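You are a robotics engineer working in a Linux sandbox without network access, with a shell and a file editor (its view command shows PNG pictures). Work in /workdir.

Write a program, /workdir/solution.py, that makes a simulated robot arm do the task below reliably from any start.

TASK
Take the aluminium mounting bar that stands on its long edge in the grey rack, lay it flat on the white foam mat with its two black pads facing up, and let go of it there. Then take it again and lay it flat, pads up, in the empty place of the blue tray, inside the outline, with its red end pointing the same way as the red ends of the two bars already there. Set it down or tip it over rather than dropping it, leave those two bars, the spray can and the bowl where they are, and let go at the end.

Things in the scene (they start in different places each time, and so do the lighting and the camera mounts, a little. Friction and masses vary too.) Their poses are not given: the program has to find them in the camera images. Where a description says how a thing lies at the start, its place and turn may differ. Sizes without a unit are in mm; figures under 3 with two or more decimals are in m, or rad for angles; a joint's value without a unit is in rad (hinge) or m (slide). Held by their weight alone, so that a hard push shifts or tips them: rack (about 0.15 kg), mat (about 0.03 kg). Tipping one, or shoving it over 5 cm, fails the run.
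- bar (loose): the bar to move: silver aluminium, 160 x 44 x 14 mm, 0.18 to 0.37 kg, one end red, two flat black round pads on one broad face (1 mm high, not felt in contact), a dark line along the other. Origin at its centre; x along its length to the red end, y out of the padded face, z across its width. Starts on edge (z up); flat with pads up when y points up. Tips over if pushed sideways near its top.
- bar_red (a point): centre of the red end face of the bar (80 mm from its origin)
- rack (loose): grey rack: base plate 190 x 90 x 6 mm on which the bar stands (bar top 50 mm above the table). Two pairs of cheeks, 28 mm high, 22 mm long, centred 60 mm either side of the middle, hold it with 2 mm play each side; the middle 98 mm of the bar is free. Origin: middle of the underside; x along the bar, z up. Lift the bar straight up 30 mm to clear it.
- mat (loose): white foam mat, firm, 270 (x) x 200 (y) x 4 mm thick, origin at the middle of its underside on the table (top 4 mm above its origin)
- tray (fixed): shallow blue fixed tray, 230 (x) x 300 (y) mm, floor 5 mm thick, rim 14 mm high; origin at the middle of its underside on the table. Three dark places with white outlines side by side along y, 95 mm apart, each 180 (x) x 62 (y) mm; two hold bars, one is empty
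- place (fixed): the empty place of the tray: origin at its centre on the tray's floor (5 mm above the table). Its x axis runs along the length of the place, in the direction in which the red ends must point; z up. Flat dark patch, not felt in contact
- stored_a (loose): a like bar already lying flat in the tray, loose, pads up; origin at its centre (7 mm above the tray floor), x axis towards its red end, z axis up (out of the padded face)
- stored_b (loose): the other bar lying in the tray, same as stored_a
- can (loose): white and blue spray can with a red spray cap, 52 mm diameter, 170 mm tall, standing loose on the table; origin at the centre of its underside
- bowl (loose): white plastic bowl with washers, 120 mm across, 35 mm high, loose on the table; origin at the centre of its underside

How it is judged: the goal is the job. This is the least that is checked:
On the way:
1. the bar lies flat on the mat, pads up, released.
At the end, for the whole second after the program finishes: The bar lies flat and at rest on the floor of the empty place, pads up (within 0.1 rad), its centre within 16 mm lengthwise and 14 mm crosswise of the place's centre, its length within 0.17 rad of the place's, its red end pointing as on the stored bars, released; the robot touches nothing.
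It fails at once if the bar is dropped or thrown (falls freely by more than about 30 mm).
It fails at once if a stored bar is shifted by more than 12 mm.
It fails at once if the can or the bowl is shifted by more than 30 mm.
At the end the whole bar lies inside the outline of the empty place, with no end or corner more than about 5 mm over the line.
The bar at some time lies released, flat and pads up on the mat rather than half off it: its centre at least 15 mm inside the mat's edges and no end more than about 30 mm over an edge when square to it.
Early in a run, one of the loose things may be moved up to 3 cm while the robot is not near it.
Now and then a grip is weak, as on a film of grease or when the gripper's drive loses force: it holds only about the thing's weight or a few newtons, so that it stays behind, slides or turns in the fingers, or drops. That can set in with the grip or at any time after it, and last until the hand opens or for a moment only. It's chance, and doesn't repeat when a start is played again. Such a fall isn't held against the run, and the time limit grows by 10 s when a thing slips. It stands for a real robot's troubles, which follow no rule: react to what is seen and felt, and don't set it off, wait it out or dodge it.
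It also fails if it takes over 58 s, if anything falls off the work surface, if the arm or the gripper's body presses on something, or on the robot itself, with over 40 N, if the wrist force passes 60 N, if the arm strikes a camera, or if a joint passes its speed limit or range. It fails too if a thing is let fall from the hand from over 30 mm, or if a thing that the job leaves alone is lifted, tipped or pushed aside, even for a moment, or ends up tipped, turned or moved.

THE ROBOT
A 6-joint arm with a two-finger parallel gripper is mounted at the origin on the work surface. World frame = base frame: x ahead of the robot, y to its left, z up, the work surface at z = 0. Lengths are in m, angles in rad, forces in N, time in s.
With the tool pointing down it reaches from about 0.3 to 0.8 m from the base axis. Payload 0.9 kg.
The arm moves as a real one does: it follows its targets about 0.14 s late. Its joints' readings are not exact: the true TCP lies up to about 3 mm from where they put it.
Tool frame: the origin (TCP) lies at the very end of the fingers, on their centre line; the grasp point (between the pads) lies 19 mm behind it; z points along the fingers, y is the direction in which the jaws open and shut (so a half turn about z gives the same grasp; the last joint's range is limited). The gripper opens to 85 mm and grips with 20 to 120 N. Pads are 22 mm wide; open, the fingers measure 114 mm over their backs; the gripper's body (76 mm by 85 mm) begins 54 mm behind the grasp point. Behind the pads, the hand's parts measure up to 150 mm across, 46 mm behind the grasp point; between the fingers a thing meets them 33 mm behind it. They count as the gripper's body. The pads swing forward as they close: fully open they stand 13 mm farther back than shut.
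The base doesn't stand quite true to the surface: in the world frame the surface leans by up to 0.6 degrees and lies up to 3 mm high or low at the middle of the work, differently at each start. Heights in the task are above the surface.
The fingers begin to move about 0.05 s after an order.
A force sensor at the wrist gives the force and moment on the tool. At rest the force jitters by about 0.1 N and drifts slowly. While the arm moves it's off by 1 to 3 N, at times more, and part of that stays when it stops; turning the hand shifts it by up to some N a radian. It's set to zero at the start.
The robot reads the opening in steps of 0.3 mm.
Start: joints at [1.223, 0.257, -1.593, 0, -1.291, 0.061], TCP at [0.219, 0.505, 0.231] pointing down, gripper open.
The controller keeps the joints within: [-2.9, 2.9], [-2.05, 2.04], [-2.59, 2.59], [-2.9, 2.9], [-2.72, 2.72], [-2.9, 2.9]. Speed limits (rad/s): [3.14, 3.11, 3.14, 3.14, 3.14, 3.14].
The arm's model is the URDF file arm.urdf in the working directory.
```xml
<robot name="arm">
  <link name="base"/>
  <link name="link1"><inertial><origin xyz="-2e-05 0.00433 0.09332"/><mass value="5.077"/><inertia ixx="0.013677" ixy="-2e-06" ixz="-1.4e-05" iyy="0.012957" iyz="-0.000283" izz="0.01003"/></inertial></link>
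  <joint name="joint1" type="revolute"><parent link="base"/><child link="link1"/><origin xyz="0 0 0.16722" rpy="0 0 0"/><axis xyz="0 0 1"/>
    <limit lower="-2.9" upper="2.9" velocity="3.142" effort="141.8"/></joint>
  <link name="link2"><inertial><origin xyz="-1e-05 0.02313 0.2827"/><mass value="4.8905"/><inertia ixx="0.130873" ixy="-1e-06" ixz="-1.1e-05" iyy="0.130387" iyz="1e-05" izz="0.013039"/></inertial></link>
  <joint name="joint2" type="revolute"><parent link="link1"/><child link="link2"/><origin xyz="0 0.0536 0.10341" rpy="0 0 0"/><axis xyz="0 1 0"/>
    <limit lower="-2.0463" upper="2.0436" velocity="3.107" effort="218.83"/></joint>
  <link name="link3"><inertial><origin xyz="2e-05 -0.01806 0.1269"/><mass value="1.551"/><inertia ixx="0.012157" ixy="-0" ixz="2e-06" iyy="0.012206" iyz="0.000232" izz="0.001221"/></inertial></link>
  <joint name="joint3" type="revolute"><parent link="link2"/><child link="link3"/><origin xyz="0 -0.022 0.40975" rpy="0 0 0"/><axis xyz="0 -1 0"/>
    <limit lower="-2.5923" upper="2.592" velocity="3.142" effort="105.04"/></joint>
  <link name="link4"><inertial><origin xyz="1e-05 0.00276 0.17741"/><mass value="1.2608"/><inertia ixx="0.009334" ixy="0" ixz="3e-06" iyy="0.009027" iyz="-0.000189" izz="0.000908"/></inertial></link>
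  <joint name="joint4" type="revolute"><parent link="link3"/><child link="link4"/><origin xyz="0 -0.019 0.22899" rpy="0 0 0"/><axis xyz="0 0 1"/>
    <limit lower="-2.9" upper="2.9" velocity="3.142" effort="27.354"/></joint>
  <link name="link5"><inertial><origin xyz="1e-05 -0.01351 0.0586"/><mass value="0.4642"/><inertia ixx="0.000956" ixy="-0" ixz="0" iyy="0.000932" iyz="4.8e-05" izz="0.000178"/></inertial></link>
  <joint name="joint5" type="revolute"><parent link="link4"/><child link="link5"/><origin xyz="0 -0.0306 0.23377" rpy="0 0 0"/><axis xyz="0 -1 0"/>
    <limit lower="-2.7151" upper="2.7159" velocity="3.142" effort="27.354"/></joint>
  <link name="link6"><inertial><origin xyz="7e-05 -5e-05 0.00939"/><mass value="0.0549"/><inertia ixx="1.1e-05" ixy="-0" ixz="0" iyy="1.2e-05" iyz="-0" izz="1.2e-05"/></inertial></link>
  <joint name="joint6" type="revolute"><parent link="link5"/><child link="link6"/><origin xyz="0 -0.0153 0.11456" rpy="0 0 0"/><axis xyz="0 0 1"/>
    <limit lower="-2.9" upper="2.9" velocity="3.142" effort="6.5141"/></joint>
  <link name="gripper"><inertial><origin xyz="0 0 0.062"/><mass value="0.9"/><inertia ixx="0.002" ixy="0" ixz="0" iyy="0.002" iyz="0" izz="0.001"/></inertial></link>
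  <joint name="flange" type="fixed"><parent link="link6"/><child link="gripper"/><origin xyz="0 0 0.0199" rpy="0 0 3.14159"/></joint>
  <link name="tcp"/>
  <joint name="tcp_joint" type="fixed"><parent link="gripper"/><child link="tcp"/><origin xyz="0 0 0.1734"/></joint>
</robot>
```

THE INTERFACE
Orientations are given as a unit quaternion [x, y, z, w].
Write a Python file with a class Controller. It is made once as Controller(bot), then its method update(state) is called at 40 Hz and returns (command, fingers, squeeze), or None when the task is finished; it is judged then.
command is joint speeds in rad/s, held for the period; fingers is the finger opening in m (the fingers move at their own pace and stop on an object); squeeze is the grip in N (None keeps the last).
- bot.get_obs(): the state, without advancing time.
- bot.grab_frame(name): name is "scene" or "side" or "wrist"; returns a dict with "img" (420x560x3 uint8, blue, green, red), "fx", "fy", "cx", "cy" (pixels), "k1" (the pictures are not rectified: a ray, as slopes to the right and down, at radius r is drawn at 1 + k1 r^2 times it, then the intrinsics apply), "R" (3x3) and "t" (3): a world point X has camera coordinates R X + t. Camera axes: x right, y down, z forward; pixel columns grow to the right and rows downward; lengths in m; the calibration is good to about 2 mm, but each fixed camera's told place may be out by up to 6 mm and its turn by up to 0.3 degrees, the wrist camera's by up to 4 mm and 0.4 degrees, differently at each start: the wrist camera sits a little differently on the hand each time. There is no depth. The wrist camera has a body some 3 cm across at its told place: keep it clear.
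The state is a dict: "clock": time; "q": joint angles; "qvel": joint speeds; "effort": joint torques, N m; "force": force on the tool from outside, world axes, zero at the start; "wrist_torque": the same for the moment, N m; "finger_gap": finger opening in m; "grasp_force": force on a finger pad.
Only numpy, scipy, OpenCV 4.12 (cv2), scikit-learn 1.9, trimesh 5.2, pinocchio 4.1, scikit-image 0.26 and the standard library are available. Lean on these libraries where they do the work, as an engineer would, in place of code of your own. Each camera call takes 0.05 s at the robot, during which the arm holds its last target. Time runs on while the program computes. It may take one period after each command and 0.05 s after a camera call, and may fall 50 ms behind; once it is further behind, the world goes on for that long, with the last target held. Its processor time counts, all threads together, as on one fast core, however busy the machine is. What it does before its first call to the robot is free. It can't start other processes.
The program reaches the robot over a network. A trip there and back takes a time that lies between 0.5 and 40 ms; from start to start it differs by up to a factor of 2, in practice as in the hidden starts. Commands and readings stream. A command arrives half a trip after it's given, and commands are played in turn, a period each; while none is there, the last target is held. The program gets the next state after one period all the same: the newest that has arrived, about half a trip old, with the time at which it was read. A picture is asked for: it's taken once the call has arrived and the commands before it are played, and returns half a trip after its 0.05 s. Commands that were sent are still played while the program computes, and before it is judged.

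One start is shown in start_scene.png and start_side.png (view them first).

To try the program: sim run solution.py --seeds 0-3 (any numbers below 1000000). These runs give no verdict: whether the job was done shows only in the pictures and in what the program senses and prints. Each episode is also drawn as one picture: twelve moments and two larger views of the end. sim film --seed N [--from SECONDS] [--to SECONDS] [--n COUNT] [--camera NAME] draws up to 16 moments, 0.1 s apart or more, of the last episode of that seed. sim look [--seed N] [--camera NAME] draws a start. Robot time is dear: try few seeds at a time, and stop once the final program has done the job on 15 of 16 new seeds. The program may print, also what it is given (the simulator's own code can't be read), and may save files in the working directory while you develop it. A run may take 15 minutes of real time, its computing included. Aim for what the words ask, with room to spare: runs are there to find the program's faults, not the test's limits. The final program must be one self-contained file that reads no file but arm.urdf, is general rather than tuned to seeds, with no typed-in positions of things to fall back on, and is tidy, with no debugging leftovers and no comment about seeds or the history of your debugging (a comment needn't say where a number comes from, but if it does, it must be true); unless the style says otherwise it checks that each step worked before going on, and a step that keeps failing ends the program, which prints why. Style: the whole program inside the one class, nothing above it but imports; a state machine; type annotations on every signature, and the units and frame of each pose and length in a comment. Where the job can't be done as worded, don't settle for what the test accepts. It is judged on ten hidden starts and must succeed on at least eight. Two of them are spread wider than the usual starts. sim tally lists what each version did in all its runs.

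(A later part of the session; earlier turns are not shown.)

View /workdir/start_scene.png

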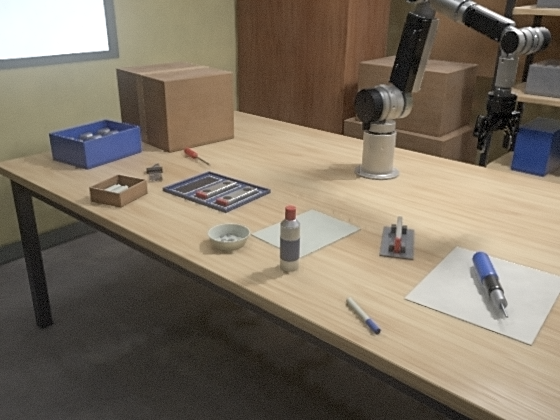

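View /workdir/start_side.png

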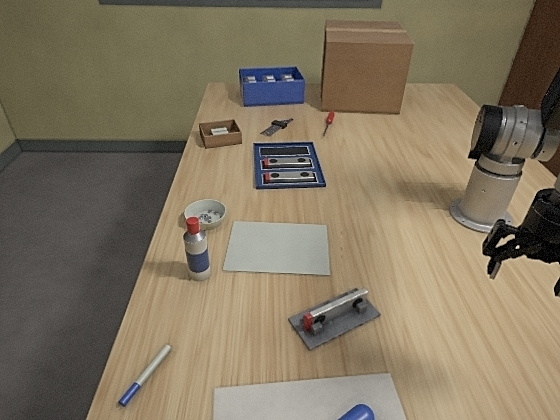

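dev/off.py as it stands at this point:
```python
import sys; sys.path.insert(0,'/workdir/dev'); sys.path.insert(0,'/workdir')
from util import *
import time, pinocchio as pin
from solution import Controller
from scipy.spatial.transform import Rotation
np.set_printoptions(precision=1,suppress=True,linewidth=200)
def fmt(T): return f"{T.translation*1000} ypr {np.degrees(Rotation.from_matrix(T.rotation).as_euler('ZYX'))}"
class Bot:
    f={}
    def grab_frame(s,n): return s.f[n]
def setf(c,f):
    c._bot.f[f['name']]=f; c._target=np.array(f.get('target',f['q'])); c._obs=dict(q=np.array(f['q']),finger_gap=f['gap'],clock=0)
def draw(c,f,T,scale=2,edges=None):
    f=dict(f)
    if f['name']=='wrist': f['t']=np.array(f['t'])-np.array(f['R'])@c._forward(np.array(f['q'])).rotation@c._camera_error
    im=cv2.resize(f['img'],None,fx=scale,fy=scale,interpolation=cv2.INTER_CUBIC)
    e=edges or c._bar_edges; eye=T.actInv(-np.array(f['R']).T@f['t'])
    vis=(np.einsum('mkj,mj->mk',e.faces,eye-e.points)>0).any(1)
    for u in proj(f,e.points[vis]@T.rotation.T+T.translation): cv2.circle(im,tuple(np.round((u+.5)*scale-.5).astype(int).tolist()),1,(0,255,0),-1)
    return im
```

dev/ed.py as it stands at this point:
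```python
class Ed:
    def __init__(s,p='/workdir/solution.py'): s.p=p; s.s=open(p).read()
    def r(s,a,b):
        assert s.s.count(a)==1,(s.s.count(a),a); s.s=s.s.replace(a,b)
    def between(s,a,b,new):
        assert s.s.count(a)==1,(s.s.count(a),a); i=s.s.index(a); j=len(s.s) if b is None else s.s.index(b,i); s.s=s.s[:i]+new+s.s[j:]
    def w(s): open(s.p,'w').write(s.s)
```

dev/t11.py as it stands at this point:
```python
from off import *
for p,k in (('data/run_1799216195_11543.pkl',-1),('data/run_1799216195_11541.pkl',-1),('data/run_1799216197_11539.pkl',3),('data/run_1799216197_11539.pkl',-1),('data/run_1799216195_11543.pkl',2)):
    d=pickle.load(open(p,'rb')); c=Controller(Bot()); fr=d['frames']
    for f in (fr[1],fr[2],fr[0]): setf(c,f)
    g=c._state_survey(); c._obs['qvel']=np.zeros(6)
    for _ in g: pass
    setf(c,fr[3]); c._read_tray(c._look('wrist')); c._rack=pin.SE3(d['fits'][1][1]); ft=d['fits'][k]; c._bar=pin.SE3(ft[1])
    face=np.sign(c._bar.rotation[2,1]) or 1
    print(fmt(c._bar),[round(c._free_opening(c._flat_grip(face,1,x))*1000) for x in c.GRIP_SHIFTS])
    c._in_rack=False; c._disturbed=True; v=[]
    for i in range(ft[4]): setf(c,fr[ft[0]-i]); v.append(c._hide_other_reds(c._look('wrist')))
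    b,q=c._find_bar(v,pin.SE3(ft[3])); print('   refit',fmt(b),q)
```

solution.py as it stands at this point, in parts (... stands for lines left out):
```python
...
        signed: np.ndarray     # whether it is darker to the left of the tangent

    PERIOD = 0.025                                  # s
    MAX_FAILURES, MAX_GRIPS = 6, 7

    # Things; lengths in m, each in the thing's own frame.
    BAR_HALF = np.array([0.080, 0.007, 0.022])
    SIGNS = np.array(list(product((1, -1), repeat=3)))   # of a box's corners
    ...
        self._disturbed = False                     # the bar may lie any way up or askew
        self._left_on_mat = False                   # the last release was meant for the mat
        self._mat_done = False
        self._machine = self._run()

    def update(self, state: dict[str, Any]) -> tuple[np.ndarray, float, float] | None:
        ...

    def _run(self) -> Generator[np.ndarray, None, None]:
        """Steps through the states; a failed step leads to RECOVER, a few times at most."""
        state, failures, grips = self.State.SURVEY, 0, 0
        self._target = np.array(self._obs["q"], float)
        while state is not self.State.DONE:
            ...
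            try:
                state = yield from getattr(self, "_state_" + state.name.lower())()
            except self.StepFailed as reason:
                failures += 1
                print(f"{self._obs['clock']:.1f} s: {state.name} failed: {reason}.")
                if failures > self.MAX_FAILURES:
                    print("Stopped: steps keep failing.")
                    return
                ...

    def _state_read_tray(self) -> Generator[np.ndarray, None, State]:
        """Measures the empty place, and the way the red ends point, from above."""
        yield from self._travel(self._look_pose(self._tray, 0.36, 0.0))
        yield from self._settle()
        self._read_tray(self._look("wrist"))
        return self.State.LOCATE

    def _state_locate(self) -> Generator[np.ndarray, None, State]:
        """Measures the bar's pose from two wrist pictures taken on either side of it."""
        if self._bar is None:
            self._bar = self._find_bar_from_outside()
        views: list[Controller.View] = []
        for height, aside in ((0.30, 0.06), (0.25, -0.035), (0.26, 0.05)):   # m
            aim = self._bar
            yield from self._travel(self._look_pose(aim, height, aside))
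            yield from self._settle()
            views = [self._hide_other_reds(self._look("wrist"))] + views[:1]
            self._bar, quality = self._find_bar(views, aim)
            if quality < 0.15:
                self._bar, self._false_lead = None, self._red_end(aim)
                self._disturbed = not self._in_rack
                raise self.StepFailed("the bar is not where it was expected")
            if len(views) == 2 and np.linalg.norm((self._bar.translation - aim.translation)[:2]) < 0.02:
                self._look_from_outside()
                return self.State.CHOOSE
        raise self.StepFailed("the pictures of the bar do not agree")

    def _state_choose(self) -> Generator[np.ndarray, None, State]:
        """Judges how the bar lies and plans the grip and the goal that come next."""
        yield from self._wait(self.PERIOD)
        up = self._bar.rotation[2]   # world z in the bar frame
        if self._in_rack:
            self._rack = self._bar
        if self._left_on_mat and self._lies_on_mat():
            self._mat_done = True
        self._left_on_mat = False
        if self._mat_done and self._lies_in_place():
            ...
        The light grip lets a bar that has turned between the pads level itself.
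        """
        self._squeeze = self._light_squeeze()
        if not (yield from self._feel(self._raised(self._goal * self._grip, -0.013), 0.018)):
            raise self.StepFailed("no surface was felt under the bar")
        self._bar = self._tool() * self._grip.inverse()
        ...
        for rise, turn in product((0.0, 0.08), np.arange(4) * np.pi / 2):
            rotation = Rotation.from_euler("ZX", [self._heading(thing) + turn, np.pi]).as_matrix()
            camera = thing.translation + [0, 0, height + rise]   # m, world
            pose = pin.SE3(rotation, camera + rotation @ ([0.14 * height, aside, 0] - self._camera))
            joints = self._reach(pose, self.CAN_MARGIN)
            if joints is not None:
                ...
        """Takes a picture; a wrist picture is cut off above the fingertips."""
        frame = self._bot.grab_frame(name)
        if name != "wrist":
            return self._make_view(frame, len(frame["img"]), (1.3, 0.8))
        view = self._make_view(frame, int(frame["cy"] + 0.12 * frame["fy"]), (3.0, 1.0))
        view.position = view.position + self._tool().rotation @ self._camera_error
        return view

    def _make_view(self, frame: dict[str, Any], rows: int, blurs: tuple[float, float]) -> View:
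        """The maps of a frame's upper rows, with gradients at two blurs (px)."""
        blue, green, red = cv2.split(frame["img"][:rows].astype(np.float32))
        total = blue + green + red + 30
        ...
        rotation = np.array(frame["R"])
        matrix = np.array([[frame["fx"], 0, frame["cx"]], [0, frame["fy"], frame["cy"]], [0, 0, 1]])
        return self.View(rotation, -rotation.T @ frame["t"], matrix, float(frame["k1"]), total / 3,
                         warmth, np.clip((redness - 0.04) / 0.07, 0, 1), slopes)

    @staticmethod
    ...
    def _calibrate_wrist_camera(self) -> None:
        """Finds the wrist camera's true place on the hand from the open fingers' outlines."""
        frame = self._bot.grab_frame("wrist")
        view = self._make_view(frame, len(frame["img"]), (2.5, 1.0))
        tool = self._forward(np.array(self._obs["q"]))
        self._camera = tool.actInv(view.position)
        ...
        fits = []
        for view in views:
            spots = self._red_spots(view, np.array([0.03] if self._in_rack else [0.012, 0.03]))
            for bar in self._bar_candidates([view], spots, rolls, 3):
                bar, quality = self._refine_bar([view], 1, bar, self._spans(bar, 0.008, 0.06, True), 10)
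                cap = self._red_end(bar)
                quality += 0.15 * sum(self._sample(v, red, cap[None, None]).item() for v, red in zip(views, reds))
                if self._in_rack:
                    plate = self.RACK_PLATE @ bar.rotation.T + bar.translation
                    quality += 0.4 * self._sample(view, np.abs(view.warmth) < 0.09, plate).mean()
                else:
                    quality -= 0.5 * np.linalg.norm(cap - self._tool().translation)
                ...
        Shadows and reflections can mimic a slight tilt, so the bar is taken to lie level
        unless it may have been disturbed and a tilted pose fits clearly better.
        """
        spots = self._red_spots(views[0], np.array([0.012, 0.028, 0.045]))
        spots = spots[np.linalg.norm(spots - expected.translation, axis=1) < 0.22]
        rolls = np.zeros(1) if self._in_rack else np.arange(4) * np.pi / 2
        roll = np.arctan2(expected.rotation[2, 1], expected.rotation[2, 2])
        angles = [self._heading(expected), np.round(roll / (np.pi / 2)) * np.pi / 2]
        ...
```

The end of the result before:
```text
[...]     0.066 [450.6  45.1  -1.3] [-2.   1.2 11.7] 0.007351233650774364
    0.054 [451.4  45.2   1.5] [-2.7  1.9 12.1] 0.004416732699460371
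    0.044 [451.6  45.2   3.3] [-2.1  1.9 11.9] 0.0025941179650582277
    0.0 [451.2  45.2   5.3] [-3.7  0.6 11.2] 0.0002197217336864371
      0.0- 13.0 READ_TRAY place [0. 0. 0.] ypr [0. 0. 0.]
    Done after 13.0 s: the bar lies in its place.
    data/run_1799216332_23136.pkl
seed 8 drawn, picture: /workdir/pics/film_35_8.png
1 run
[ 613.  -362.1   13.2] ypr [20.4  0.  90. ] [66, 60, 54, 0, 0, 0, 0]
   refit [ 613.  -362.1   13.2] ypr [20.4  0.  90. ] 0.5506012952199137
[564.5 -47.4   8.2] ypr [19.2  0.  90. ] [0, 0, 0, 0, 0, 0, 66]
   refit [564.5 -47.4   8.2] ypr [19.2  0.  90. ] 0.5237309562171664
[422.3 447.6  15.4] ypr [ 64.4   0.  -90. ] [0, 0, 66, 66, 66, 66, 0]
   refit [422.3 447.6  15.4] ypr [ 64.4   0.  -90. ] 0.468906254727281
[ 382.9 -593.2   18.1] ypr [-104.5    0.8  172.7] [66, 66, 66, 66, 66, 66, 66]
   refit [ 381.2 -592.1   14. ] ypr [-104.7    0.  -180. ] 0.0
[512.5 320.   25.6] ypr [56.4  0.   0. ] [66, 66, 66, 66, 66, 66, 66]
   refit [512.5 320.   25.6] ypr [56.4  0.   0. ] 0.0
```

```bash
cd /workdir; cat > dev/t12.py <<'E'
from off import *
d=pickle.load(open('data/run_1799216195_11543.pkl','rb')); c=Controller(Bot()); c._camera_error=d['camerr']; ims=[]
for i in (6,7,10):
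    f=d['frames'][i]; setf(c,f); v=c._look('wrist'); print(c._red_spots(v,np.array([.028]))*1000, v.red.max())
    ims.append(np.vstack([f['img'][:len(v.red)],cv2.cvtColor(np.uint8(v.red*255),8)]))
    T=pin.SE3(d['fits'][1][1]); print([c._red_share(v,T.rotation[None],T.translation[None],.074)],c._bar_score([v],1,T.rotation[None],T.translation[None]))
cv2.imwrite('m.png',np.hstack(ims))
c._in_rack=False; c._disturbed=True
sp=c._red_spots(v,np.array([.012,.028,.045]))
for b in c._bar_candidates([v],sp,np.arange(4)*np.pi/2,4):
    r,q=c._refine_bar([v],0,b,c._spans(b,.01,.06,True),14); r,q=c._refine_bar([v],1,r,c._spans(r,.004,.02,True),14); print(fmt(b),fmt(r),q,c._red_share(v,r.rotation[None],r.translation[None],.074))
E
python dev/t12.py
```

View /workdir/m.png

```text
[[505.3 448.8  28. ]] 1.0
[array([0.8], dtype=float32)] [0.3]
[[511.1 448.2  28. ]] 1.0
[array([0.8], dtype=float32)] [0.2]
[[506.3 452.4  28. ]] 0.5833315
[array([0.1], dtype=float32)] [0.1]
[476.2 384.8  28. ] ypr [ 66.   0. 180.] [474.3 380.1  24.8] ypr [ 65.4   0.  180. ] 0.21102944734445536 [0.2]
[476.2 384.8  28. ] ypr [66.  0.  0.] [475.6 380.4  27.3] ypr [65.5  0.   0. ] 0.2791423769675589 [0.2]
[488.  374.7  45. ] ypr [ 72.   0. -90.] [484.3 376.5  36.1] ypr [ 67.8  -0.  -90. ] 0.0385326454560699 [0.1]
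[482.9 387.8  12. ] ypr [75.  0. 90.] [483.8 387.9   5.7] ypr [72.2  0.  90. ] 0.016618790206472472 [0.1]
```

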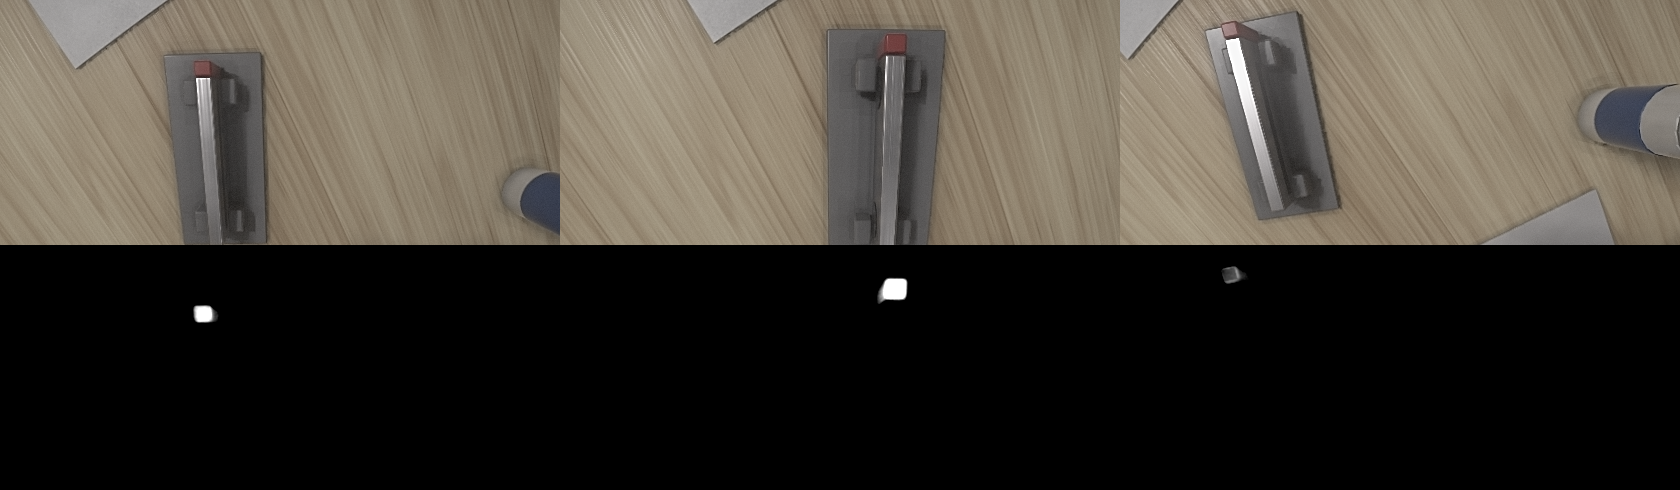

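```bash
cd /workdir; cat > dev/e13.py <<'E'
from ed import *
e=Ed()
e.r("self._make_view(frame, len(frame[\"img\"]), (1.3, 0.8))","self._make_view(frame, len(frame[\"img\"]), (1.3, 0.8), 0.07)")
e.r("frame[\"fy\"]), (3.0, 1.0))","frame[\"fy\"]), (3.0, 1.0), 0.045)")
e.r("len(frame[\"img\"]), (2.5, 1.0))","len(frame[\"img\"]), (2.5, 1.0), 0.045)")
e.r('''rows: int, blurs: tuple[float, float]) -> View:
        """The maps of a frame's upper rows, with gradients at two blurs (px)."""''','''rows: int, blurs: tuple[float, float],
                   half_red: float) -> View:
        """The maps of a frame's upper rows; `blurs` in px, `half_red` is the redness that maps to 0.5."""''')
e.r("np.clip((redness - 0.04) / 0.07, 0, 1)","np.clip(redness / half_red - 0.5, 0, 1)")
e.between("    def _state_locate","    def _state_choose",'''    def _state_locate(self) -> Generator[np.ndarray, None, State]:
        """Measures the bar's pose from two wrist pictures taken on either side of it."""
        if self._bar is None:
            self._bar = self._find_bar_from_outside()
        views: list[Controller.View] = []
        for height, aside in ((0.30, 0.06), (0.25, -0.035), (0.26, 0.05)):   # m
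            aim = self._bar
            yield from self._travel(self._look_pose(aim, height, aside * (-1) ** self._failures))
            yield from self._settle()
            views = [self._hide_other_reds(self._look("wrist"))] + views[:1]
            bar, quality = self._find_bar(views, aim)
            if quality > self.LEAST_FIT:
                self._bar = bar
                if len(views) == 2 and np.linalg.norm((bar.translation - aim.translation)[:2]) < 0.02:
                    self._look_from_outside()
                    return self.State.CHOOSE
            elif len(views) == 2:
                self._bar, self._false_lead = None, self._red_end(aim)
                self._disturbed = not self._in_rack
                raise self.StepFailed("the bar is not where it was expected")
        raise self.StepFailed("the pictures of the bar do not agree")

''')
e.r("    MAX_FAILURES, MAX_GRIPS = 6, 7\n","    MAX_FAILURES, MAX_GRIPS = 6, 7\n    LEAST_FIT = 0.16                                # of the bar's model to the wrist pictures\n")
e.r("state, failures, grips = self.State.SURVEY, 0, 0","state, grips = self.State.SURVEY, 0")
e.r("                failures += 1","                self._failures += 1"); e.r("if failures > self","if self._failures > self")
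e.r("        self._machine = self._run()","        self._failures = 0                          # also varies the viewpoints, against glare\n        self._machine = self._run()")
e.r("self._look_pose(self._tray, 0.36, 0.0))","self._look_pose(self._tray, 0.36, (0.0, 0.07, -0.07)[self._failures % 3]))")
e.r("[0.14 * height, aside, 0]","[0.11 * height, aside, 0]")
e.r("""        spots = self._red_spots(views[0], np.array([0.012, 0.028, 0.045]))
        spots = spots[np.linalg.norm(spots - expected.translation, axis=1) < 0.22]
""","""        spots = self._red_spots(views[0], np.array([0.012, 0.028, 0.045]))
        spots = spots[np.linalg.norm(spots - self._red_end(expected), axis=1) < (0.3 if self._disturbed else 0.07)]
""")
e.r("""            for bar in self._bar_candidates([view], spots, rolls, 3):""","""            if self._in_rack:
                in_tray = np.abs((spots - self._tray.translation) @ self._tray.rotation)[:, :2]
                spots = spots[np.any(in_tray > np.array(self.TRAY_SIZE) / 2, axis=1)]
            for bar in self._bar_candidates([view], spots, rolls, 3):""")
e.r("-0.013), 0.018))","-0.012), 0.020))")
e.w()
E
python dev/e13.py; sed -i 's/c._make_view(d\[.frames.\]\[ft\[0\]\],420,(3,1))/&/' dev/t7.py; python dev/t11.py | grep refit;  OMP_NUM_THREADS=1 python dev/mock.py rack up 2>&1 | cut -c1-250; cat -n solution.py | sed -n 1,620p
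```

```text
   refit [ 613.  -362.1   13.2] ypr [20.4  0.  90. ] 0.5505889516885553
   refit [564.5 -47.4   8.2] ypr [19.2  0.  90. ] 0.5237309562171664
   refit [422.3 447.6  15.4] ypr [ 64.4   0.  -90. ] 0.4691953548831214
   refit [ 381.2 -592.1   14. ] ypr [-104.7    0.  -180. ] 0.0
   refit [475.6 380.4  27.1] ypr [65.4  0.   0. ] 0.31733920719673386
rack 150 skip 0 tmax 34.2 vmax 2.20 clmin 0.018
up 150 skip 0 tmax 28.3 vmax 2.20 clmin 0.019
     1	from collections.abc import Callable, Generator
     2	from dataclasses import dataclass
     3	from enum import Enum, auto
     4	from itertools import product
     5	from typing import Any
     6	
     7	import cv2
     8	import numpy as np
     9	import pinocchio as pin
    10	from scipy.interpolate import CubicSpline
    11	from scipy.optimize import differential_evolution
    12	from scipy.spatial.distance import cdist
    13	from scipy.spatial.transform import Rotation
    14	
    15	
    16	class Controller:
    17	    """Moves the mounting bar from the rack, by way of the mat, into the tray.
    18	
    19	    The bar is taken across its thickness, stood on the mat at a slant and lowered onto
    20	    its back; then it is taken across its width and laid in the empty place. After every
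    21	    release, planned or not, the bar is located again and the next step is chosen from
    22	    how it lies, so the same states check each step and repair a slip.
    23	
    24	    Units are m, rad, s and N throughout. Frames:
    25	      world  the robot's base; z up
    26	      tool   origin at the fingertips when shut; z along the fingers, y along the jaws
    27	      bar    origin at its centre; x to the red end, y out of the pads, z across the width
    28	      place  origin on the tray's floor at its centre; x the way the red ends point, z up
    29	    A pose is a pin.SE3. Each state is a generator that yields joint speeds, one set a
    30	    period, and returns the next state.
    31	    """
    32	
    33	    class State(Enum):
    34	        SURVEY = auto()
    35	        READ_TRAY = auto()
    36	        LOCATE = auto()
    37	        CHOOSE = auto()
    38	        TAKE = auto()
    39	        CARRY = auto()
    40	        SET_DOWN = auto()
    41	        TIP_OVER = auto()
    42	        REGRIP = auto()
    43	        RELEASE = auto()
    44	        RECOVER = auto()
    45	        DONE = auto()
    46	
    47	    class StepFailed(Exception):
    48	        """A step did not have the effect it should have had."""
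    49	
    50	    @dataclass
    51	    class View:
    52	        """A picture with its calibration and the maps that are derived from it."""
    53	        rotation: np.ndarray   # world to camera
    54	        position: np.ndarray   # m, the camera in the world frame
    55	        matrix: np.ndarray     # px, intrinsics
    56	        k1: float
    57	        light: np.ndarray      # brightness, 0..255
    58	        warmth: np.ndarray     # wood is positive, grey is zero, blue is negative
    59	        red: np.ndarray        # 0..1
    60	        slopes: list[np.ndarray]   # coarse and fine gradients of log brightness and warmth
    61	
    62	    @dataclass
    63	    class Edges:
    64	        """Samples along the edges of a thing, in that thing's frame."""
    65	        points: np.ndarray     # m
    66	        tangents: np.ndarray
    67	        faces: np.ndarray      # outward normals of the two faces that meet at each sample
    68	        signed: np.ndarray     # whether it is darker to the left of the tangent
    69	
    70	    PERIOD = 0.025                                  # s
    71	    MAX_FAILURES, MAX_GRIPS = 6, 7
    72	    LEAST_FIT = 0.16                                # of the bar's model to the wrist pictures
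    73	
    74	    # Things; lengths in m, each in the thing's own frame.
    75	    BAR_HALF = np.array([0.080, 0.007, 0.022])
    76	    SIGNS = np.array(list(product((1, -1), repeat=3)))   # of a box's corners
    77	    ROUNDING, CAP_LENGTH = 0.0008, 0.012            # rounded edges show a little inside the box
    78	    CAP_X = BAR_HALF[0] - CAP_LENGTH / 2
    79	    PAD_RADIUS, PAD_HEIGHT, PAD_CENTRES = 0.015, 0.001, (0.048, -0.052)
    80	    LINE_ENDS, LINE_HALF_WIDTH = (0.050, -0.070), 0.0045
    81	    RACK_PLATE = np.mgrid[-0.08:0.08:9j, -0.035:0.035:5j, -0.022:0:1j][..., 0].T   # bar frame
    82	    # Boxes as centre and half size: the cheeks about the racked bar, the rim about the tray's floor.
    83	    CHEEKS = np.array([[x, y, -0.008, 0.011, 0.006, 0.014] for x, y in product((0.06, -0.06), (0.015, -0.015))])
    84	    RIM = np.array([[0.1125, 0, 0, 0.0025, 0.15, 0.009], [-0.1125, 0, 0, 0.0025, 0.15, 0.009],
    85	                    [0, 0.1475, 0, 0.115, 0.0025, 0.009], [0, -0.1475, 0, 0.115, 0.0025, 0.009]])
    86	    MAT_SIZE, MAT_TOP = (0.270, 0.200), 0.004
    87	    TRAY_SIZE, TRAY_FLOOR = (0.230, 0.300), 0.005
    88	    PLACE_HALF, PLACE_PITCH = np.array([0.090, 0.031]), 0.095
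    89	    OUTLINE_WIDTH = 0.003
    90	    CAN_RADIUS, CAN_HEIGHT, CAN_CAP_Z = 0.026, 0.170, 0.156
    91	    CAN_STRIPES_Z = (0.015, 0.060, 0.105)           # white foot, blue band, white shoulder
    92	    REACH = (0.25, 0.82)                            # m, from the base axis
    93	
    94	    # The hand as spheres (x, y, z, radius); m, tool frame.
    95	    HAND = np.array([[0, 0.035, -0.02, 0.025], [0, -0.035, -0.02, 0.025],
    96	                     [0, 0.05, -0.065, 0.03], [0, -0.05, -0.065, 0.03],
    97	                     [0, 0, -0.10, 0.055], [0, 0, -0.16, 0.055], [0, 0, -0.23, 0.05],
    98	                     [0, 0, -0.30, 0.06], [0.079, -0.021, -0.142, 0.025]])
    99	    LOAD = np.array([[x, 0, 0, 0.025] for x in (-0.085, -0.05, 0.05, 0.085)])   # a held bar
   100	    PAD_HALF_WIDTH = 0.011                          # m, along tool x
   101	    OPEN, SHUT = 0.085, 0.0                         # m, finger gaps
   102	    LIGHT_GRIP, FIRM_GRIP = 24.0, 70.0              # N
   103	
   104	    # Technique.
   105	    TIP_CLEARANCE = 0.003                           # m, under the fingertips beside a flat bar
   106	    EDGE_OVERLAP, FLAT_OVERLAP = 0.022, 0.011       # m, of the pads on the bar
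   107	    GRIP_SHIFTS = np.linspace(-0.066, 0.066, 7)     # m, along the bar; off centre only if need be
   108	    SLANT = np.radians(42.0)                        # of the bar from upright, on the mat
   109	    CARRY_HEIGHT = 0.046                            # m, world z of the bar's lowest point
   110	    RACK_LIFT = 0.030 + EDGE_OVERLAP                # m, frees even a bar that has slid down
   111	    LOWER_SPEED, CREEP_SPEED = 0.030, 0.012         # m/s, when feeling for a surface
   112	    TOUCH_FORCE, BUMP_FORCE = 6.5, 20.0             # N
   113	    CAN_MARGIN, LEAST_MARGIN = 0.020, 0.005         # m, to the can: planned, and in any case
   114	
   115	    def __init__(self, bot: Any) -> None:
   116	        self._bot = bot
   117	        self._model = pin.buildModelFromUrdf("arm.urdf")
   118	        self._data = self._model.createData()
   119	        self._tcp = self._model.getFrameId("tcp")
   120	        self._bar_edges = self._model_bar()
   121	
   122	        self._obs: dict[str, Any] = {}
   123	        self._target = np.zeros(6)                  # rad, the commanded joint angles
   124	        self._fingers = self.OPEN                   # m, the commanded gap
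   125	        self._squeeze = self.LIGHT_GRIP             # N
   126	        self._held_width: float | None = None       # m, while the bar should be in the hand
   127	
   128	        self._camera = np.zeros(3)                  # m, tool frame: told wrist camera place
   129	        self._camera_error = np.zeros(3)            # m, tool frame: true less told place
   130	        self._can: np.ndarray | None = None         # m, world x and y
   131	        self._mat: pin.SE3 | None = None            # world; origin on its top, x along it
   132	        self._tray = pin.SE3.Identity()             # world; origin on its floor
   133	        self._rack = pin.SE3.Identity()             # world: the bar's pose in the rack
   134	        self._place = pin.SE3.Identity()            # world
   135	        self._stored: list[pin.SE3] = []            # world: the two bars already in the tray
   136	        self._bar: pin.SE3 | None = None            # world: where it was seen or left
   137	        self._false_lead = np.full(3, np.inf)       # m, world: where it was sought in vain
   138	        self._blocked: list[np.ndarray] = []        # m, world: grips the fingers could not reach
   139	        self._grip = pin.SE3.Identity()             # the tool in the bar frame
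   140	        self._goal = pin.SE3.Identity()             # world: where the bar is to be set down
   141	        self._after_set_down = self.State.RELEASE
   142	
   143	        self._in_rack = True                        # the bar has not been gripped yet
   144	        self._disturbed = False                     # the bar may lie any way up or askew
   145	        self._left_on_mat = False                   # the last release was meant for the mat
   146	        self._mat_done = False
   147	        self._failures = 0                          # also varies the viewpoints, against glare
   148	        self._machine = self._run()
   149	
   150	    def update(self, state: dict[str, Any]) -> tuple[np.ndarray, float, float] | None:
   151	        self._obs = state
   152	        speeds = next(self._machine, None)
   153	        return None if speeds is None else (speeds, self._fingers, self._squeeze)
   154	
   155	    # ------------------------------------------------------------------ state machine
   156	
   157	    def _run(self) -> Generator[np.ndarray, None, None]:
   158	        """Steps through the states; a failed step leads to RECOVER, a few times at most."""
   159	        state, grips = self.State.SURVEY, 0
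   160	        self._target = np.array(self._obs["q"], float)
   161	        while state is not self.State.DONE:
   162	            grips += state is self.State.TAKE
   163	            if grips > self.MAX_GRIPS:
   164	                print("Stopped: the bar keeps ending up where it should not be.")
   165	                return
   166	            try:
   167	                state = yield from getattr(self, "_state_" + state.name.lower())()
   168	            except self.StepFailed as reason:
   169	                self._failures += 1
   170	                print(f"{self._obs['clock']:.1f} s: {state.name} failed: {reason}.")
   171	                if self._failures > self.MAX_FAILURES:
   172	                    print("Stopped: steps keep failing.")
   173	                    return
   174	                state = self.State.RECOVER
   175	        print(f"Done after {self._obs['clock']:.1f} s: the bar lies in its place.")
   176	
   177	    def _state_survey(self) -> Generator[np.ndarray, None, State]:
   178	        """Calibrates the wrist camera; finds tray, mat and can with the fixed cameras."""
   179	        yield from self._settle()
   180	        self._calibrate_wrist_camera()
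   181	        views = self._look_from_outside()
   182	        blue = self._plan_view(views, self.TRAY_FLOOR, lambda v: v.warmth < -0.03)
   183	        blue = cv2.morphologyEx(np.minimum(2 * blue, 1), cv2.MORPH_CLOSE, np.ones((15, 15)))
   184	        self._tray, quality = self._find_rectangle(blue, self.TRAY_SIZE, self.TRAY_FLOOR)
   185	        if quality < 0.35 or self._mat is None or self._can is None:
   186	            raise self.StepFailed("the tray, the mat or the can is not to be seen")
   187	        return self.State.READ_TRAY
   188	
   189	    def _state_read_tray(self) -> Generator[np.ndarray, None, State]:
   190	        """Measures the empty place, and the way the red ends point, from above."""
   191	        yield from self._travel(self._look_pose(self._tray, 0.36, (0.0, 0.07, -0.07)[self._failures % 3]))
   192	        yield from self._settle()
   193	        self._read_tray(self._look("wrist"))
   194	        return self.State.LOCATE
   195	
   196	    def _state_locate(self) -> Generator[np.ndarray, None, State]:
   197	        """Measures the bar's pose from two wrist pictures taken on either side of it."""
   198	        if self._bar is None:
   199	            self._bar = self._find_bar_from_outside()
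   200	        views: list[Controller.View] = []
   201	        for height, aside in ((0.30, 0.06), (0.25, -0.035), (0.26, 0.05)):   # m
   202	            aim = self._bar
   203	            yield from self._travel(self._look_pose(aim, height, aside * (-1) ** self._failures))
   204	            yield from self._settle()
   205	            views = [self._hide_other_reds(self._look("wrist"))] + views[:1]
   206	            bar, quality = self._find_bar(views, aim)
   207	            if quality > self.LEAST_FIT:
   208	                self._bar = bar
   209	                if len(views) == 2 and np.linalg.norm((bar.translation - aim.translation)[:2]) < 0.02:
   210	                    self._look_from_outside()
   211	                    return self.State.CHOOSE
   212	            elif len(views) == 2:
   213	                self._bar, self._false_lead = None, self._red_end(aim)
   214	                self._disturbed = not self._in_rack
   215	                raise self.StepFailed("the bar is not where it was expected")
   216	        raise self.StepFailed("the pictures of the bar do not agree")
   217	
   218	    def _state_choose(self) -> Generator[np.ndarray, None, State]:
   219	        """Judges how the bar lies and plans the grip and the goal that come next."""
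   220	        yield from self._wait(self.PERIOD)
   221	        up = self._bar.rotation[2]   # world z in the bar frame
   222	        if self._in_rack:
   223	            self._rack = self._bar
   224	        if self._left_on_mat and self._lies_on_mat():
   225	            self._mat_done = True
   226	        self._left_on_mat = False
   227	        if self._mat_done and self._lies_in_place():
   228	            return self.State.DONE
   229	        if abs(up[2]) > abs(up[1]):
   230	            self._plan_tipping(float(np.sign(up[2])))
   231	        elif up[1] > 0:
   232	            on_mat = [self._on_mat(heading) for heading in self._mat_headings()]
   233	            self._plan_flat_move(1.0, [self._in_place()] if self._mat_done else on_mat)
   234	        else:
   235	            self._plan_turning_over()
   236	        return self.State.TAKE
   237	
   238	    def _state_take(self) -> Generator[np.ndarray, None, State]:
   239	        """Grips the bar and lifts it straight up.
   240	
   241	        Beside a flat bar there is little room under the fingertips, and the pads swing forward
   242	        as they close, so there the open fingers first feel for the surface.
   243	        """
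   244	        grasp, width = self._bar * self._grip, self._width(self._grip)
   245	        on_edge = self._after_set_down is self.State.TIP_OVER
< truncated lines 253-395 >
... 0.013), (1, -1))])
   389	            points = fingers @ tool.rotation.T + tool.translation
   390	            if not any(np.any(np.all(np.abs((points - box.translation) @ box.rotation) < half, axis=1))
   391	                       for box, half in obstacles):
   392	                return float(gap)
   393	        return 0.0
   394	
   395	    def _resting(self, rotation: np.ndarray, support: np.ndarray) -> pin.SE3:
   396	        """World pose of the bar, so turned, centred over a point (m, world) it rests on."""
   397	        return pin.SE3(rotation, support + [0, 0, np.abs(rotation[2]) @ self.BAR_HALF])
   398	
   399	    def _mat_headings(self) -> np.ndarray:
   400	        """The directions (rad, about world z) in which the bar may be put on the mat."""
   401	        return self._heading(self._mat) + np.arange(12) * np.pi / 6
   402	
   403	    def _on_mat(self, heading: float, roll: float = 0.0) -> pin.SE3:
   404	        """World pose of the bar on the middle of the mat, `roll` (rad) from lying pads up."""
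   405	        rotation = Rotation.from_euler("ZX", [heading, np.pi / 2 + roll]).as_matrix()
   406	        return self._resting(rotation, self._mat.translation)
   407	
   408	    def _on_end(self, end: float, heading: float) -> pin.SE3:
   409	        """World pose of the bar standing on the middle of the mat with the given end up."""
   410	        rotation = Rotation.from_euler("ZY", [heading, -end * np.pi / 2]).as_matrix()
   411	        return self._resting(rotation, self._mat.translation)
   412	
   413	    def _can_swing_over(self, standing: pin.SE3) -> bool:
   414	        """Whether a bar standing on end (world) can be gripped from both broad faces in turn."""
   415	        end = float(np.sign(standing.rotation[2, 0]))
   416	        for way in (1, -1):
   417	            start = self._reach(standing * self._end_grip(end, -1, way), self.CAN_MARGIN)
   418	            goal = standing * self._end_grip(end, 1, way)
   419	            if start is not None and self._path(start, goal, self.CAN_MARGIN) is None:
   420	                return False
   421	        return True
   422	
   423	    def _in_place(self) -> pin.SE3:
   424	        """World pose of the bar when the job is done."""
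   425	        rotation = self._place.rotation @ Rotation.from_euler("X", np.pi / 2).as_matrix()
   426	        return self._resting(rotation, self._place.translation)
   427	
   428	    def _lifted(self, bar: pin.SE3) -> pin.SE3:
   429	        """A world pose of the bar, raised to carrying height."""
   430	        lowest = bar.translation[2] - np.abs(bar.rotation[2]) @ self.BAR_HALF   # m, world
   431	        height = self.CARRY_HEIGHT + 0.03 * (abs(self._grip.rotation[0, 2]) > 0.5)   # m; an end grip swings it
   432	        return self._raised(bar, max(height - lowest, 0.035))
   433	
   434	    def _corners(self, frame: pin.SE3) -> np.ndarray:
   435	        """The bar's corners (m) in a frame whose world pose is given."""
   436	        bar = frame.actInv(self._bar)
   437	        return self.SIGNS * self.BAR_HALF @ bar.rotation.T + bar.translation
   438	
   439	    def _lies_flat(self, support: pin.SE3, tolerance: float) -> bool:
   440	        """Whether the bar lies pads up within `tolerance` (m) of a support's height (world)."""
   441	        height = support.actInv(self._bar).translation[2] - self.BAR_HALF[1]   # m
   442	        return bool(self._bar.rotation[2, 1] > np.cos(0.09) and abs(height) < tolerance)
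   443	
   444	    def _lies_on_mat(self) -> bool:
   445	        inside = np.abs(self._corners(self._mat)[:, :2]) < np.array(self.MAT_SIZE) / 2
   446	        return self._lies_flat(self._mat, 0.015) and bool(inside.all())
   447	
   448	    def _lies_in_place(self) -> bool:
   449	        inside = np.abs(self._corners(self._place)[:, :2]) < self.PLACE_HALF
   450	        same_way = self._bar.rotation[:, 0] @ self._place.rotation[:, 0] > 0
   451	        return self._lies_flat(self._place, 0.009) and bool(inside.all() and same_way)
   452	
   453	    def _plan_tipping(self, side: float) -> None:
   454	        """Plans to slant a bar on edge, the given side of its z up, towards lying pads up."""
   455	        grips = [self._edge_grip(side, way, x) for way, x in product((1, -1), self.GRIP_SHIFTS)]
   456	        goals = [self._on_mat(heading, -side * (np.pi / 2 - self.SLANT)) for heading in self._mat_headings()]
   457	        self._grip, self._goal = self._best_plan(grips, goals)
   458	        self._after_set_down = self.State.TIP_OVER
   459	
   460	    def _plan_flat_move(self, face: float, goals: list[pin.SE3]) -> None:
   461	        """Plans to move a flat bar, the given side of its y up, to one of the goals (world)."""
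   462	        grips = [self._flat_grip(face, way, x) for way, x in product((1, -1), self.GRIP_SHIFTS)]
   463	        self._grip, self._goal = self._best_plan(grips, goals)
   464	        self._after_set_down = self.State.RELEASE
   465	
   466	    def _plan_turning_over(self) -> None:
   467	        """Plans to stand a bar with its pads down on end, or first to lay it where that can be done."""
   468	        grips = [self._end_grip(end, -1, way) for end, way in product((1, -1), repeat=2)]
   469	        goals = [self._on_end(end, heading) for end, heading in product((1, -1), self._mat_headings())]
   470	        try:
   471	            self._grip, self._goal = self._best_plan(grips, list(filter(self._can_swing_over, goals)))
   472	            self._after_set_down = self.State.REGRIP
   473	        except self.StepFailed:
   474	            azimuth = np.arctan2(self._mat.translation[1], self._mat.translation[0])
   475	            self._plan_flat_move(-1.0, [self._on_mat(azimuth + turn, np.pi) for turn in (np.pi / 2, -np.pi / 2)])
   476	
   477	    def _best_plan(self, grips: list[pin.SE3], goals: list[pin.SE3]) -> tuple[pin.SE3, pin.SE3]:
   478	        """The reachable pair of grip (bar frame) and goal (world) that is easiest and safest."""
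   479	        plans = []
   480	        for grip in filter(self._free_opening, grips):
   481	            start = self._reach(self._bar * grip, self.CAN_MARGIN)
   482	            for goal in goals if start is not None else []:
   483	                from_above = (goal * grip).rotation[2, 2] < -0.6
   484	                end = self._reach(goal * grip, self.CAN_MARGIN) if from_above else None
   485	                if end is not None:
   486	                    cost = (np.linalg.norm(start - self._target) + np.linalg.norm(end - start)
   487	                            + self._awkwardness(start) + self._awkwardness(end)
   488	                            + 70 * abs(grip.translation[0])
   489	                            - 1.5 * goal.rotation[:, 0] @ self._place.rotation[:, 0])
   490	                    plans.append((cost, start, grip, goal))
   491	        for _, start, grip, goal in sorted(plans, key=lambda plan: plan[0]):
   492	            taking, leaving = self._bar * grip, goal * grip
   493	            on_the_way = (self._backed_off(taking, 0.035), self._raised(taking, self.RACK_LIFT),
   494	                          self._drawn_aside(leaving), self._backed_off(self._drawn_aside(leaving), 0.06))
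   495	            if (all(self._reach(pose, self.CAN_MARGIN) is not None for pose in on_the_way)
   496	                    and self._path(start, self._raised(leaving, 0.04), self.CAN_MARGIN) is not None):
   497	                return grip, goal
   498	        raise self.StepFailed("no grip on the bar is within reach and clear of the other things")
   499	
   500	    def _look_pose(self, thing: pin.SE3, height: float, aside: float) -> pin.SE3:
   501	        """World pose of the tool that shows a thing (world) lengthwise, clear of the fingers.
   502	
   503	        The camera is `height` (m) above the thing and `aside` (m) from it along tool y.
   504	        """
   505	        options = []
   506	        for rise, turn in product((0.0, 0.08), np.arange(4) * np.pi / 2):
   507	            rotation = Rotation.from_euler("ZX", [self._heading(thing) + turn, np.pi]).as_matrix()
   508	            camera = thing.translation + [0, 0, height + rise]   # m, world
   509	            pose = pin.SE3(rotation, camera + rotation @ ([0.11 * height, aside, 0] - self._camera))
   510	            joints = self._reach(pose, self.CAN_MARGIN)
   511	            if joints is not None:
   512	                cost = np.linalg.norm(joints - self._target) + self._awkwardness(joints)
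   513	                options.append((cost + 20 * rise + 2 * abs(np.sin(turn)), pose))
   514	        if not options:
   515	            raise self.StepFailed("there is no viewpoint within reach")
   516	        return min(options, key=lambda option: option[0])[1]
   517	
   518	    @staticmethod
   519	    def _heading(pose: pin.SE3) -> float:
   520	        """The direction of a pose's x axis about world z, rad."""
   521	        return float(np.arctan2(pose.rotation[1, 0], pose.rotation[0, 0]))
   522	
   523	    @staticmethod
   524	    def _raised(pose: pin.SE3, height: float) -> pin.SE3:
   525	        """A world pose moved by `height` (m) along world z."""
   526	        return pin.SE3(pose.rotation, pose.translation + [0, 0, height])
   527	
   528	    @staticmethod
   529	    def _backed_off(tool: pin.SE3, distance: float) -> pin.SE3:
   530	        """A world pose of the tool moved back by `distance` (m) along the fingers."""
   531	        return pin.SE3(tool.rotation, tool.translation - distance * tool.rotation[:, 2])
   532	
   533	    @staticmethod
   534	    def _drawn_aside(tool: pin.SE3) -> pin.SE3:
   535	        """A world pose of the tool moved level, the way it leans: 45 mm at the bar's slant."""
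   536	        return pin.SE3(tool.rotation, tool.translation - 0.067 * tool.rotation[:, 2] * [1, 1, 0])
   537	
   538	    # ------------------------------------------------------------------ kinematics
   539	
   540	    def _forward(self, joints: np.ndarray) -> pin.SE3:
   541	        """World pose of the tool."""
   542	        pin.framesForwardKinematics(self._model, self._data, joints)
   543	        return self._data.oMf[self._tcp].copy()
   544	
   545	    def _tool(self) -> pin.SE3:
   546	        """Commanded world pose of the tool."""
   547	        return self._forward(self._target)
   548	
   549	    def _inverse(self, tool: pin.SE3, seed: np.ndarray) -> np.ndarray | None:
   550	        """Joint angles near `seed` for a world pose of the tool."""
   551	        joints = seed.copy()
   552	        for _ in range(40):
   553	            error = pin.log6(self._forward(joints).actInv(tool)).vector
   554	            if np.linalg.norm(error) < 1e-5:
   555	                return joints
   556	            jacobian = pin.computeFrameJacobian(self._model, self._data, joints, self._tcp)
   557	            step = np.linalg.solve(jacobian.T @ jacobian + 1e-5 * np.eye(6), jacobian.T @ error)
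   558	            joints += step * min(1.0, 0.5 / np.abs(step).max())
   559	        return None
   560	
   561	    def _reach(self, tool: pin.SE3, margin: float) -> np.ndarray | None:
   562	        """Allowed joint angles, elbow up and wrist bent down, for a world pose of the tool."""
   563	        azimuth = np.arctan2(tool.translation[1], tool.translation[0])
   564	        seed = np.array([azimuth, 0.4, -1.7, 0.0, -1.04, azimuth - self._heading(tool)])
   565	        joints = self._inverse(tool, seed)
   566	        if joints is None:
   567	            return None
   568	        joints[5] = (joints[5] + np.pi) % (2 * np.pi) - np.pi
   569	        return joints if self._allowed(joints, margin) else None
   570	
   571	    def _allowed(self, joints: np.ndarray, margin: float) -> bool:
   572	        """Within the joints' ranges, wrist not straight and `margin` (m) clear of the can.
   573	
   574	        The margins to the joints' limits shrink with `margin`, so plans leave room to spare.
   575	        """
   576	        slack = 0.04 + 6 * max(margin, 0)   # rad
   577	        return bool(np.all(np.abs(joints) < self._model.upperPositionLimit - slack)
   578	                    and joints[4] < -0.1 - slack and self._clearance(joints) > margin)
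   579	
   580	    def _awkwardness(self, joints: np.ndarray) -> float:
   581	        """A cost, in rad of motion, for being near the can, a straight wrist or a limit."""
   582	        return float(40 * max(0.06 - self._clearance(joints), 0) + 5 * max(joints[4] + 0.6, 0)
   583	                     + 2 * max(abs(joints[5]) - 2.2, 0))
   584	
   585	    def _clearance(self, joints: np.ndarray, spheres: np.ndarray = HAND) -> float:
   586	        """The distance to the can (m) from spheres (m, tool frame)."""
   587	        if self._can is None:
   588	            return np.inf
   589	        tool = self._forward(joints)
   590	        centres = spheres[:, :3] @ tool.rotation.T + tool.translation   # m, world
   591	        beside = np.linalg.norm(centres[:, :2] - self._can, axis=1) - self.CAN_RADIUS
   592	        above = centres[:, 2] - self.CAN_HEIGHT
   593	        return float(np.min(np.hypot(np.maximum(beside, 0), np.maximum(above, 0)) - spheres[:, 3]))
   594	
   595	    def _path(self, start: np.ndarray, goal: pin.SE3, margin: float) -> np.ndarray | None:
   596	        """Joint angles along an arc about the base to a world pose of the tool.
   597	
   598	        The hand, and the room a bar takes in it, stay `margin` (m) from the can, or about as
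   599	        far as they are at the ends if that is less. The arc bows inward where that helps.
   600	        """
   601	        margin = min(margin, self._clearance(start) - 0.002)
   602	        end = self._reach(goal, margin)
   603	        if end is None:
   604	            return None
   605	        load_margin = min(margin, *(self._clearance(joints, self.LOAD) - 0.002 for joints in (start, end)))
   606	        x, y, z = np.array([self._forward(start).translation, goal.translation]).T
   607	        polar = np.array([np.hypot(x, y), np.arctan2(y, x), z])
   608	        for bow in np.hypot(np.ptp(x), np.ptp(y)) * np.array([0, 0.1, 0.2, 0.3]):   # m
   609	            knots = [start]
   610	            for share in np.linspace(0, 1, 13)[1:-1]:
   611	                radius, azimuth, height = polar @ [1 - share, share]
   612	                radius -= bow * np.sin(np.pi * share)
   613	                seed = start + share * (end - start)
   614	                position = np.array([radius * np.cos(azimuth), radius * np.sin(azimuth), height])
   615	                joints = self._inverse(pin.SE3(self._forward(seed).rotation, position), seed)
   616	                if (joints is None or radius < self.REACH[0] or not self._allowed(joints, margin)
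   617	                        or self._clearance(joints, self.LOAD) < load_margin):
   618	                    break
   619	                knots.append(joints)
   620	            else:
```

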